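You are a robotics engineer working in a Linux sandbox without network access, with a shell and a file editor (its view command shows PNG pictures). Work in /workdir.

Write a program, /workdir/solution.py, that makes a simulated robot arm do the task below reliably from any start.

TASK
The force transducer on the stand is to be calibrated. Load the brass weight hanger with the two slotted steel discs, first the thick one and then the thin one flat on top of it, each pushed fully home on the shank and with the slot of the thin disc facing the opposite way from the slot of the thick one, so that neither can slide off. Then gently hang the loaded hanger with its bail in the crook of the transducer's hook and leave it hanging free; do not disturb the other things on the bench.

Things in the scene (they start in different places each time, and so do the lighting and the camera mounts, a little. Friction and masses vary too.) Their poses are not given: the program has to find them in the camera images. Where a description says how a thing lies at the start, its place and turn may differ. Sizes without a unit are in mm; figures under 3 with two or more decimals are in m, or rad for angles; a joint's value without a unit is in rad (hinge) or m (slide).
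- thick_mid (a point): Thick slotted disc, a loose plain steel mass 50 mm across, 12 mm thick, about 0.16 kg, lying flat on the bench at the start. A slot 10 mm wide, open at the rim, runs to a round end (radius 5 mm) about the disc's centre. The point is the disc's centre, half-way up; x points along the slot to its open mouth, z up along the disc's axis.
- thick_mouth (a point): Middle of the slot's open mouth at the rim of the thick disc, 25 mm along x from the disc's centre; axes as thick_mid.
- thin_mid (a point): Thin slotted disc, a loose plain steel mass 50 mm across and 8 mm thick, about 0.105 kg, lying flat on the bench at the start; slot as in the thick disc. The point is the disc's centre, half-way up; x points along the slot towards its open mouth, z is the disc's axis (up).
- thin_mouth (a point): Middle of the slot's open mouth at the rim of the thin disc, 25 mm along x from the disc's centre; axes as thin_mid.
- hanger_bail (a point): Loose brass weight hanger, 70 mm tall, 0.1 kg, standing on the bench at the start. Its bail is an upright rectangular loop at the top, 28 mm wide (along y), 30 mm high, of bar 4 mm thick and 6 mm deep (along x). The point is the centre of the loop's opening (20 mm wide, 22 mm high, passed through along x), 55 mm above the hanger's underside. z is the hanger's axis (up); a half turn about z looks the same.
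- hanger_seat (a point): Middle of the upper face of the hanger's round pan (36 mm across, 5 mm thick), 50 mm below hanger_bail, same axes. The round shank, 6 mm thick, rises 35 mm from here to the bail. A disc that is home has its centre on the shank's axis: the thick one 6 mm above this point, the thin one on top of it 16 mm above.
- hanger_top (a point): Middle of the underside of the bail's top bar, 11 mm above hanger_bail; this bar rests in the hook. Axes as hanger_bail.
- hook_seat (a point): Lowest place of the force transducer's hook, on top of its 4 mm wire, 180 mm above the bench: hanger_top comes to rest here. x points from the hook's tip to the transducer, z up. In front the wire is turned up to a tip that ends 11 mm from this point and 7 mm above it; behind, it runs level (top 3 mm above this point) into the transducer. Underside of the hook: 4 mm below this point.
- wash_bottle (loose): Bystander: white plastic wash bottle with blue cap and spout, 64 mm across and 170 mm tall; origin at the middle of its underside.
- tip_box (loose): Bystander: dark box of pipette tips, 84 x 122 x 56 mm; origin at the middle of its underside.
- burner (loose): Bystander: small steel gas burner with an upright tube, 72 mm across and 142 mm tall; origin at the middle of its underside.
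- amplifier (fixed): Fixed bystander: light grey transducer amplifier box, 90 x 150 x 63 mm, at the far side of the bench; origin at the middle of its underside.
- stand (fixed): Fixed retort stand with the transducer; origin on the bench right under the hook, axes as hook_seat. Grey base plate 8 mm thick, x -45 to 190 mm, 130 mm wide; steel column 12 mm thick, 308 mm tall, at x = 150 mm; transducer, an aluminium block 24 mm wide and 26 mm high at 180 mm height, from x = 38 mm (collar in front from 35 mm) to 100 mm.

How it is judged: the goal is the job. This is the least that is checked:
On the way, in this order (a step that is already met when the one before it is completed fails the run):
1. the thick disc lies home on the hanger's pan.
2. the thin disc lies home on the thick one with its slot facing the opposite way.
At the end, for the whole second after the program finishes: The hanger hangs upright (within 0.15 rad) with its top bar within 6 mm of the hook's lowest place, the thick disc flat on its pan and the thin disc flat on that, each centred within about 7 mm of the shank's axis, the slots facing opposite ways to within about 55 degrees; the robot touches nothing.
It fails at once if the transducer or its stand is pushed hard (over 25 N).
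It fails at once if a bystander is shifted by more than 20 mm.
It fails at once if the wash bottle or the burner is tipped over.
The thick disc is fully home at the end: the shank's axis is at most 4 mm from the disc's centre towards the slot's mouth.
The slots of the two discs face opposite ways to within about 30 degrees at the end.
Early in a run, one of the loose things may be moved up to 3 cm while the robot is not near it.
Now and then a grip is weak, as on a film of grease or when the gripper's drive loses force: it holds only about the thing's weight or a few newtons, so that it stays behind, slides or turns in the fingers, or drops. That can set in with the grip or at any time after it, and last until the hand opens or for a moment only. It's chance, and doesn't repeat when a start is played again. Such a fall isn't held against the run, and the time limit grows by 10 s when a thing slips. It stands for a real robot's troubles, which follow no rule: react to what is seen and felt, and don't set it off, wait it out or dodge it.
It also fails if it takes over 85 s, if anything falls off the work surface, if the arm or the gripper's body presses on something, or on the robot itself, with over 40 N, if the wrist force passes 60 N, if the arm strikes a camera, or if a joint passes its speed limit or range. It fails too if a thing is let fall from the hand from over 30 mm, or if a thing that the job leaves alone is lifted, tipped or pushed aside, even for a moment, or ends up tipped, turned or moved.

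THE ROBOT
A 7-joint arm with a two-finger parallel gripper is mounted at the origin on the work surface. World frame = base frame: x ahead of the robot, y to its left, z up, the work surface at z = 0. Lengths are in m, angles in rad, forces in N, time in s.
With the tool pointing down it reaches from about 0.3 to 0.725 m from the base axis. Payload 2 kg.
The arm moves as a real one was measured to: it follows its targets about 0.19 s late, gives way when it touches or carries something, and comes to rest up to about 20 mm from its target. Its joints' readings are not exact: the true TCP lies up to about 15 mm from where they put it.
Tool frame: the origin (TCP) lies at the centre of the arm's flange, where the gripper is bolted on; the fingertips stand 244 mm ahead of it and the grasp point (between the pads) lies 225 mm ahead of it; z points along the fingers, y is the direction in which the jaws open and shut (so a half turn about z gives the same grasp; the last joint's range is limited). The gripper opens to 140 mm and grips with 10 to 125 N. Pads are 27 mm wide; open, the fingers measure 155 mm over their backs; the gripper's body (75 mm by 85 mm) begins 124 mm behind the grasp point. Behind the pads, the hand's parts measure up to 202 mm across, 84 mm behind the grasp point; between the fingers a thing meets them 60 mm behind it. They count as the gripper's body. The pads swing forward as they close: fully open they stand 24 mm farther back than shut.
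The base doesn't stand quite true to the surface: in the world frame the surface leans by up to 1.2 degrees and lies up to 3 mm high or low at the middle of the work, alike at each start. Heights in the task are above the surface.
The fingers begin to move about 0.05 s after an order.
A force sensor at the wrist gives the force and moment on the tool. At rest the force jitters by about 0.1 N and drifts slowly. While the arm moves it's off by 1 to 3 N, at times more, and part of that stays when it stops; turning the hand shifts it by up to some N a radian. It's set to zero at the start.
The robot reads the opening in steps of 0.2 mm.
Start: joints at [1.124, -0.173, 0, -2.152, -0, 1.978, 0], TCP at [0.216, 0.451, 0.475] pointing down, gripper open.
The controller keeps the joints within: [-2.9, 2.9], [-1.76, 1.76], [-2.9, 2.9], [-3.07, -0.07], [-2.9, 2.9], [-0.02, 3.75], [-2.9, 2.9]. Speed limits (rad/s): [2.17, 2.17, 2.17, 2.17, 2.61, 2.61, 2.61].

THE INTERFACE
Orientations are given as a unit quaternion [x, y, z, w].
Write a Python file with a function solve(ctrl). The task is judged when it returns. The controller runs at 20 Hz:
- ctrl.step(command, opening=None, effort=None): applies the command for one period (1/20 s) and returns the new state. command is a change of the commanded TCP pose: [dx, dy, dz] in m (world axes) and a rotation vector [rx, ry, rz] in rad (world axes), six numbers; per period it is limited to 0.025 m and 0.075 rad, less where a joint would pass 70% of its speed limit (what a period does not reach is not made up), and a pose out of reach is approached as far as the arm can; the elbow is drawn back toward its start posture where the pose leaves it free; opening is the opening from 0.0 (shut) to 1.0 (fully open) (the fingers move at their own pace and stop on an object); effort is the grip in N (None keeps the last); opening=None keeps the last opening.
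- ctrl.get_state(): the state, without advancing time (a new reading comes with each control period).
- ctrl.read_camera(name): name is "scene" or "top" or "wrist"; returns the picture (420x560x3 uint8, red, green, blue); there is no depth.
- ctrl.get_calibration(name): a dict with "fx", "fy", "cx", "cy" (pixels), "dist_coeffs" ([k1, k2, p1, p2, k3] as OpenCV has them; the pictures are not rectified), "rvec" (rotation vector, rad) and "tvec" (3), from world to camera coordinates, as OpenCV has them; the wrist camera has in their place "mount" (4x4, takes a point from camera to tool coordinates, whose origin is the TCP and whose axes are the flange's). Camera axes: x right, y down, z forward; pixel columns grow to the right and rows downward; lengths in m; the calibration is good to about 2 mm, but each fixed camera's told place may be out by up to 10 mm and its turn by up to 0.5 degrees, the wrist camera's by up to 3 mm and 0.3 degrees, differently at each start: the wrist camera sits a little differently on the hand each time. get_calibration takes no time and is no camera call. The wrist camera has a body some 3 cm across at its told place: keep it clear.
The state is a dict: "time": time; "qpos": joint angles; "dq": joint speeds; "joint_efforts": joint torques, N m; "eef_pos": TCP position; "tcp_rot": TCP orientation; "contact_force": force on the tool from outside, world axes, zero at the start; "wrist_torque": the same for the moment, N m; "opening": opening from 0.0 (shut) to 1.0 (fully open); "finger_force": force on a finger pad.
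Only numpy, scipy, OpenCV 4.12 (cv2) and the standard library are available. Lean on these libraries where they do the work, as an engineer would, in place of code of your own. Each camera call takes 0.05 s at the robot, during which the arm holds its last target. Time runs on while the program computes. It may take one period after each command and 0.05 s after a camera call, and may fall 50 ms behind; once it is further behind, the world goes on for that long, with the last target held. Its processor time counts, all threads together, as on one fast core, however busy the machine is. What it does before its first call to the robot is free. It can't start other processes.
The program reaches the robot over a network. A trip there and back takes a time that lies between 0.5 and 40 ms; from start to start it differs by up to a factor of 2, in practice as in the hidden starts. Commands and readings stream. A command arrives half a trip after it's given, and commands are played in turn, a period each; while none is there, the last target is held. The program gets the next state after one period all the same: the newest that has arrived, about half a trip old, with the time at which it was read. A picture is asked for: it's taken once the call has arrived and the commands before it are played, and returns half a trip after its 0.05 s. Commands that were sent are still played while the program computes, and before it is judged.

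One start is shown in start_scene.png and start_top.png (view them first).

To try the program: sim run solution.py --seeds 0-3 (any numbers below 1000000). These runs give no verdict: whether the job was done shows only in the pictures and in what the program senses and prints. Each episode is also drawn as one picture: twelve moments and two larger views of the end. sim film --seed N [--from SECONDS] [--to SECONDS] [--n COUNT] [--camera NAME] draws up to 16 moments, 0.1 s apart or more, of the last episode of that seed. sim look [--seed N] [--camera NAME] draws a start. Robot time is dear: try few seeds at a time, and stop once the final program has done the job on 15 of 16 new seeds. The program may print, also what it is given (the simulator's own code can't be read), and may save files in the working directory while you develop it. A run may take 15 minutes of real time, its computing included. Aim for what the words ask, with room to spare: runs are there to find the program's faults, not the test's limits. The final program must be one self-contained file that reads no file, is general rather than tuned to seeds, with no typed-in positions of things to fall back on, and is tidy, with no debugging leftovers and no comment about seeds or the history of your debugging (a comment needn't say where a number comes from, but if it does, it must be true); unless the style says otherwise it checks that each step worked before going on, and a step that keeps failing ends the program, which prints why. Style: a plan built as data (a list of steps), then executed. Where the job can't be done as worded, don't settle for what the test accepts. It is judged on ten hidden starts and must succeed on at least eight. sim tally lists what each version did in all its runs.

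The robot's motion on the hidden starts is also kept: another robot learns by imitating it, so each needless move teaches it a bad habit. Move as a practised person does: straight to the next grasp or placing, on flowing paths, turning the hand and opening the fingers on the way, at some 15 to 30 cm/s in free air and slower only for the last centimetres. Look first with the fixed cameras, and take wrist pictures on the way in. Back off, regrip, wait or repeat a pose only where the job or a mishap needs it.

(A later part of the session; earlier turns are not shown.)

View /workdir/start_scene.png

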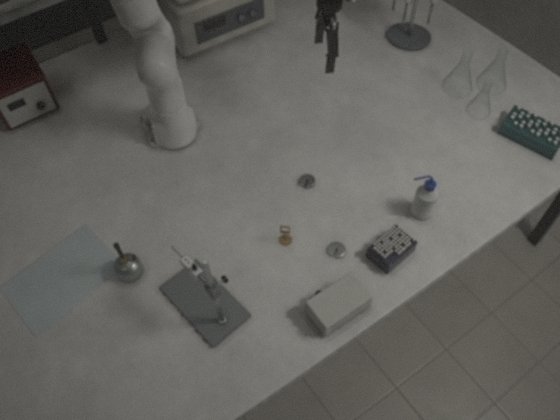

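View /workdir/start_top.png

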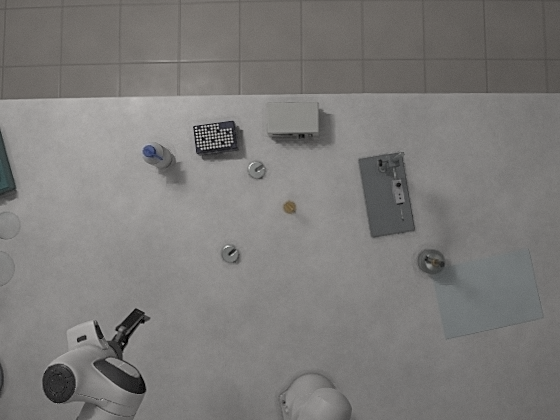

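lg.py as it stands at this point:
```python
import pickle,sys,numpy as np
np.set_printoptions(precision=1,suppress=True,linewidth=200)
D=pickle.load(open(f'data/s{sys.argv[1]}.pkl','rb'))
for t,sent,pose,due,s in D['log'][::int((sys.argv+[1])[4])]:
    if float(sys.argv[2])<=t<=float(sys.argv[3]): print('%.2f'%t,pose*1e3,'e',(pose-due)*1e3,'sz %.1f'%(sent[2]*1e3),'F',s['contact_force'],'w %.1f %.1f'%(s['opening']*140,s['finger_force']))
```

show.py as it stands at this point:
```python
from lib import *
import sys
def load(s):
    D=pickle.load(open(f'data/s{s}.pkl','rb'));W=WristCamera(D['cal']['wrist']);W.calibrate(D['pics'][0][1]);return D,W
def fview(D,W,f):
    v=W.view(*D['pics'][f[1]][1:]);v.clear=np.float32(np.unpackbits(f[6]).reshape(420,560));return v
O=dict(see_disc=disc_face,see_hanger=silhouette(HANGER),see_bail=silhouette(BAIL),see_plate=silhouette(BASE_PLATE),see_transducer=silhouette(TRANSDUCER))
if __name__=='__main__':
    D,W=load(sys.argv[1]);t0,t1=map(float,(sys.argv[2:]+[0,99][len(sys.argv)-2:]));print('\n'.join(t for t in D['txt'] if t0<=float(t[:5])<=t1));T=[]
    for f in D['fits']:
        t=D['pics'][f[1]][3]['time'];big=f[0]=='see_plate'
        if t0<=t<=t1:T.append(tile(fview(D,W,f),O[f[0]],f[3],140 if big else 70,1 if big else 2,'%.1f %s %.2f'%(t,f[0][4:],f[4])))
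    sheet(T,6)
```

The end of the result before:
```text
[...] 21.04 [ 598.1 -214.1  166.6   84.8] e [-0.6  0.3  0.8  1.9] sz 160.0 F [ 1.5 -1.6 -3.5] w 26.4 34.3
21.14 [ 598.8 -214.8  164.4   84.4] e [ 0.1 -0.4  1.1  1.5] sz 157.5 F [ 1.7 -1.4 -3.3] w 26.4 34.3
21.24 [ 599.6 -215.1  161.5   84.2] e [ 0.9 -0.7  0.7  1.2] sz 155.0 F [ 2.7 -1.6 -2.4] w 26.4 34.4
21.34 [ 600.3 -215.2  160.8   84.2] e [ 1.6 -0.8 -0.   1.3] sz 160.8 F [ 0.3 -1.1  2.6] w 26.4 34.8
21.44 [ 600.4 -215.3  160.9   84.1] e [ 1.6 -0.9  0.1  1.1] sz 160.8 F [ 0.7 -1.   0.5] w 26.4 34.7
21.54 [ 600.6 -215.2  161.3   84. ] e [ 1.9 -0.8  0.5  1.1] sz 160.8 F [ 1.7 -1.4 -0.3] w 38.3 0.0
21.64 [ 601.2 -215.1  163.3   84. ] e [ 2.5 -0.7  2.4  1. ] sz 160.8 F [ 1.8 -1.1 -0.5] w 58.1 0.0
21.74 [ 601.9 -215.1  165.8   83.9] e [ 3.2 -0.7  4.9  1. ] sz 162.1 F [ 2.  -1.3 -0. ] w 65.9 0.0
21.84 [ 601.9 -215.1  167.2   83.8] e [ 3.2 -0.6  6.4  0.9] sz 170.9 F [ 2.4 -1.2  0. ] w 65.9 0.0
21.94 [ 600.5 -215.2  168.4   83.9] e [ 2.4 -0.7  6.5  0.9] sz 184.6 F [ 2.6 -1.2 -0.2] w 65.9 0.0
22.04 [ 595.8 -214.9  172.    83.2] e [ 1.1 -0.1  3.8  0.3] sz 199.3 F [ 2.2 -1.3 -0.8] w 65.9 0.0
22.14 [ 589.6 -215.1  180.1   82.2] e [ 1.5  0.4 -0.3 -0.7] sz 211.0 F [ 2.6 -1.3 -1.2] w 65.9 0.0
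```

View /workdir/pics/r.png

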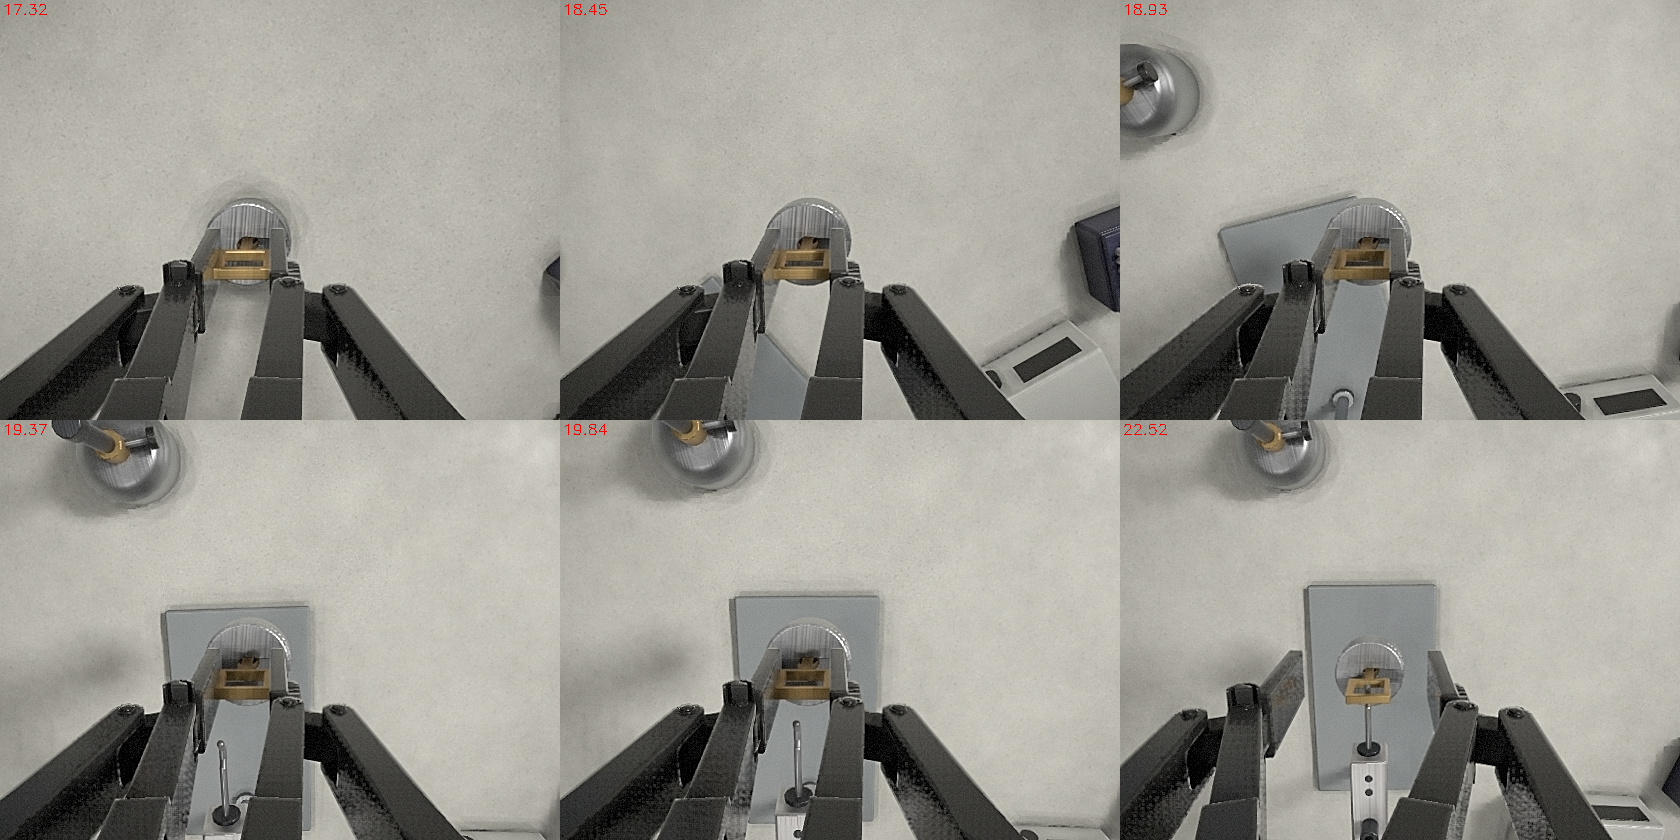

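```bash
cd /workdir; python3 lg.py 0 4.1 6.3 2; python3 lg.py 0 10.3 11.5; cat > t16.py <<'E'
from show import *
D,W=load(0);T=[]
for f in D['fits']:
    if f[0]=='see_disc':
        v=fview(D,W,f);ft=see_disc(v,f[3],.01,.01);t=D['pics'][f[1]][3]['time'];print(t,(ft.pose[:3]-v.hand[0])*1e3,ft.pose[2]*1e3,ft.support)
        if abs(ft.pose[2]-v.hand[0][2])<.02:T.append(tile(v,disc_face,ft.pose,60,3.5,'%.1f'%t))
sheet(T,4)
E
python3 t16.py
```

View /workdir/pics/m.png

```text
4.12 [468.7 300.3   7.4 488.8] e [-1.8 -0.1 -1.7 -0.2] sz 15.1 F [ 1.4 -0.6 -1.8] w 47.7 36.4
4.22 [468.9 299.1   8.3 488.9] e [-1.7 -1.2 -2.  -0.1] sz 20.9 F [ 1.2  0.2 -1.9] w 47.7 36.4
4.32 [471.5 294.3  10.9 488.6] e [-0.4 -2.8 -2.9 -0.9] sz 26.8 F [ 0.6  0.7 -2.6] w 47.7 36.4
4.42 [476.7 284.8  15.6 491.3] e [ 0.1 -2.  -3.6 -0.1] sz 31.5 F [ 0.3  0.8 -2.2] w 47.7 36.4
4.59 [490.8 256.   26.3 498.1] e [-1.   3.5 -2.6  0.5] sz 33.9 F [ 1.4 -0.2 -2.1] w 47.7 36.4
4.69 [499.6 236.1  31.4 497.6] e [-1.3  4.2 -1.  -3.7] sz 33.3 F [ 1.2 -1.5 -0.9] w 47.7 36.4
4.79 [507.7 217.8  33.9 502.3] e [ 0.6 -0.2  0.4 -1.4] sz 30.6 F [ 0.2  0.2 -1.6] w 47.7 36.4
4.89 [516.6 195.6  33.9 508.6] e [-1.7  1.8  0.4  0.4] sz 26.8 F [ 1.6  0.2 -1.1] w 47.7 36.4
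5.08 [533.  150.4  29.2 514.6] e [-6.6  1.8  0.6 -1.9] sz 23.0 F [ 1.3 -2.5 -2.5] w 47.7 36.4
5.17 [541.7 132.5  26.  514.1] e [-5.5  0.1  0.4 -5.4] sz 20.8 F [ 0.7 -2.9 -2.1] w 47.7 36.4
5.28 [549.9 122.   23.5 517.4] e [-1.1 -2.2 -0.4 -3.5] sz 19.6 F [ 1.2 -1.2 -1.9] w 47.7 36.4
5.38 [557.  113.6  21.  520. ] e [-0.1  1.2 -0.5 -2.8] sz 19.3 F [ 1.8 -0.7 -1.5] w 47.7 36.4
5.56 [561.5 104.4  17.7 513.6] e [  0.3  -1.1  -1.7 -10. ] sz 19.3 F [ 1.5 -1.  -2. ] w 47.7 36.4
5.66 [561.9 103.2  17.7 512.8] e [  0.6  -2.4  -1.6 -10.8] sz 20.1 F [ 1.2 -0.8 -2.1] w 47.7 36.4
5.76 [561.9 103.1  17.7 515. ] e [ 0.7 -2.4 -1.6 -8.6] sz 21.3 F [ 1.7 -0.5 -2. ] w 47.7 36.4
5.86 [560.2 102.8  18.2 520.6] e [ 0.1 -1.7 -1.7 -3. ] sz 21.5 F [ 1.7 -0.3 -1.9] w 47.7 36.4
5.96 [557.1 102.1  19.1 523.1] e [ 0.1  0.2 -1.7 -0.5] sz 21.5 F [ 1.7 -0.4 -1.9] w 47.7 36.4
6.06 [553.  100.2  20.2 523.5] e [ 0.4  1.3 -1.3 -0.1] sz 21.5 F [ 1.6 -0.1 -1.9] w 47.7 36.4
6.16 [548.5  96.9  21.1 523.3] e [ 0.9  1.  -0.4 -0.3] sz 21.5 F [ 1.1 -0.2 -1.4] w 48.8 21.6
6.26 [543.8  93.   21.7 522.8] e [ 1.2 -0.   0.2 -0.8] sz 21.5 F [ 1.1 -0.8 -1.8] w 47.2 41.2
10.32 [ 548.3  350.6    6.3 1031.7] e [1.  0.4 1.3 1.9] sz -0.8 F [ 0.2 -0.4  0.2] w 65.9 0.0
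10.37 [ 548.2  350.2    4.5 1031.5] e [0.9 0.  0.7 1.7] sz -2.0 F [-0.  -0.3  0.1] w 65.9 0.0
10.42 [ 548.4  350.2    3.6 1031.1] e [ 1.1 -0.   1.2  1.3] sz -3.3 F [-3.3 -1.8  1.7] w 65.9 0.4
10.47 [ 548.9  350.4    3.5 1031.2] e [1.6 0.2 0.  1.4] sz 3.5 F [-0.9 -0.5  8.4] w 66.1 5.2
10.52 [ 548.9  350.4    3.5 1031.5] e [ 1.6  0.2 -0.   1.6] sz 5.2 F [-1.6 -0.7  8. ] w 65.9 4.5
10.57 [ 548.9  350.4    3.4 1031.8] e [ 1.6  0.2 -0.1  1.9] sz 7.0 F [-1.9 -0.8  6. ] w 65.9 2.8
10.62 [ 549.   350.5    3.6 1032.1] e [1.7 0.3 0.1 2.2] sz 7.0 F [-1.1 -0.4  1.4] w 65.9 0.6
10.67 [ 549.   350.6    3.8 1032.3] e [1.7 0.4 0.1 2.4] sz 7.0 F [ 0.  -0.7  2.2] w 64.1 1.9
10.72 [ 549.3  350.3    4.2 1031.6] e [ 2.   0.1 -0.4  1.7] sz 7.0 F [ 1.9 -2.1  4.9] w 60.9 3.1
10.77 [ 549.8  349.9    4.6 1030.4] e [ 2.5 -0.3 -1.1  0.6] sz 7.0 F [ 0.5 -1.6  3.5] w 57.7 2.8
10.82 [ 549.9  349.6    5.1 1029.6] e [ 2.6 -0.7 -1.5 -0.2] sz 7.0 F [ 0.1 -0.1  0.1] w 54.5 0.0
10.87 [ 549.7  349.4    5.4 1029.4] e [ 2.4 -0.8 -1.6 -0.4] sz 7.0 F [-0.2 -0.2  1.7] w 51.3 1.7
10.92 [ 549.5  349.4    5.7 1029.2] e [ 2.2 -0.8 -1.2 -0.7] sz 7.0 F [-0.4 -1.2  9.5] w 48.3 31.8
10.97 [ 549.2  349.4    6.5 1029. ] e [ 1.9 -0.8 -0.5 -0.8] sz 7.0 F [ 0.4  0.2 -0.9] w 48.1 34.8
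11.02 [ 548.3  349.4    6.5 1029.2] e [ 1.1 -0.8 -0.5 -0.7] sz 7.0 F [ 0.3 -0.1 -1.2] w 48.1 34.8
11.07 [ 547.6  349.6    6.3 1029.5] e [ 0.3 -0.6 -0.7 -0.4] sz 7.0 F [ 0.2  0.1 -1.4] w 48.1 34.8
11.12 [ 546.9  349.8    6.  1029.7] e [-0.4 -0.4 -1.  -0.1] sz 8.5 F [-0.4 -0.3 -1.3] w 48.1 34.8
11.17 [ 546.7  349.9    6.  1029.9] e [-0.6 -0.3 -1.   0.1] sz 12.7 F [-0.3 -0.  -0.8] w 48.1 34.8
11.22 [ 546.6  350.     6.  1030. ] e [-0.6 -0.2 -0.9  0.2] sz 19.2 F [-0.2  0.2 -1.9] w 48.1 34.8
11.27 [ 546.4  349.9    6.3 1030. ] e [-0.9 -0.3 -0.8  0.2] sz 27.6 F [-0.2  0.1 -2.1] w 48.1 34.8
11.32 [ 546.1  349.7    7.4 1030. ] e [-1.2 -0.5 -0.9  0.1] sz 37.6 F [-0.4 -0.3 -2.5] w 48.1 34.8
11.37 [ 546.   349.3    9.6 1029.9] e [-1.3 -0.9 -1.4  0. ] sz 48.8 F [-0.6 -0.2 -2.5] w 48.1 34.8
11.42 [ 546.1  349.2   13.4 1029.7] e [-1.2 -1.  -2.6 -0.2] sz 60.7 F [-0.1 -0.7 -3.4] w 48.1 34.8
11.47 [ 546.3  349.    18.8 1029.2] e [-0.9 -1.2 -4.4 -0.7] sz 73.0 F [ 0.1  0.5 -3.5] w 48.1 34.8
1.3333 [ 191.7 -111.  -203.5] 22.853446969139405 0.9861111111111112
2.1167 [  25.6  -13.9 -123.1] 21.5525964576445 1.0
4.5417 [-0.8 -0.7  9.5] 28.937790279271006 0.9642857142857143
5.025 [-0.8 -0.8  9.6] 42.254259297497576 0.9272727272727272
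5.5583 [-0.9 -0.8  9.9] 28.293633278920694 0.9464285714285714
6.9417 [-4.6 -2.4 14. ] 30.409979348740908 0.975609756097561
7.325 [-1.5 -1.   7.6] 23.77937120007719 0.9649122807017544
8.65 [  30.5  125.1 -100.9] 11.268867379258875 1.0
9.0833 [  7.9  40.3 -83.3] 16.135663760439964 1.0
9.3167 [  9.1   7.6 -54.2] 16.115435571880216 1.0
12.8417 [0.5 0.  8. ] 121.90637945903094 0.9090909090909091
13.275 [ 0.  -0.3  8.6] 59.51140334510894 0.7678571428571429
14.8083 [-2.9 -2.6 13.3] 36.90956352195991 0.7727272727272727
15.1917 [ 0.3 -0.2  9.2] 32.38076389136417 0.9259259259259259
```

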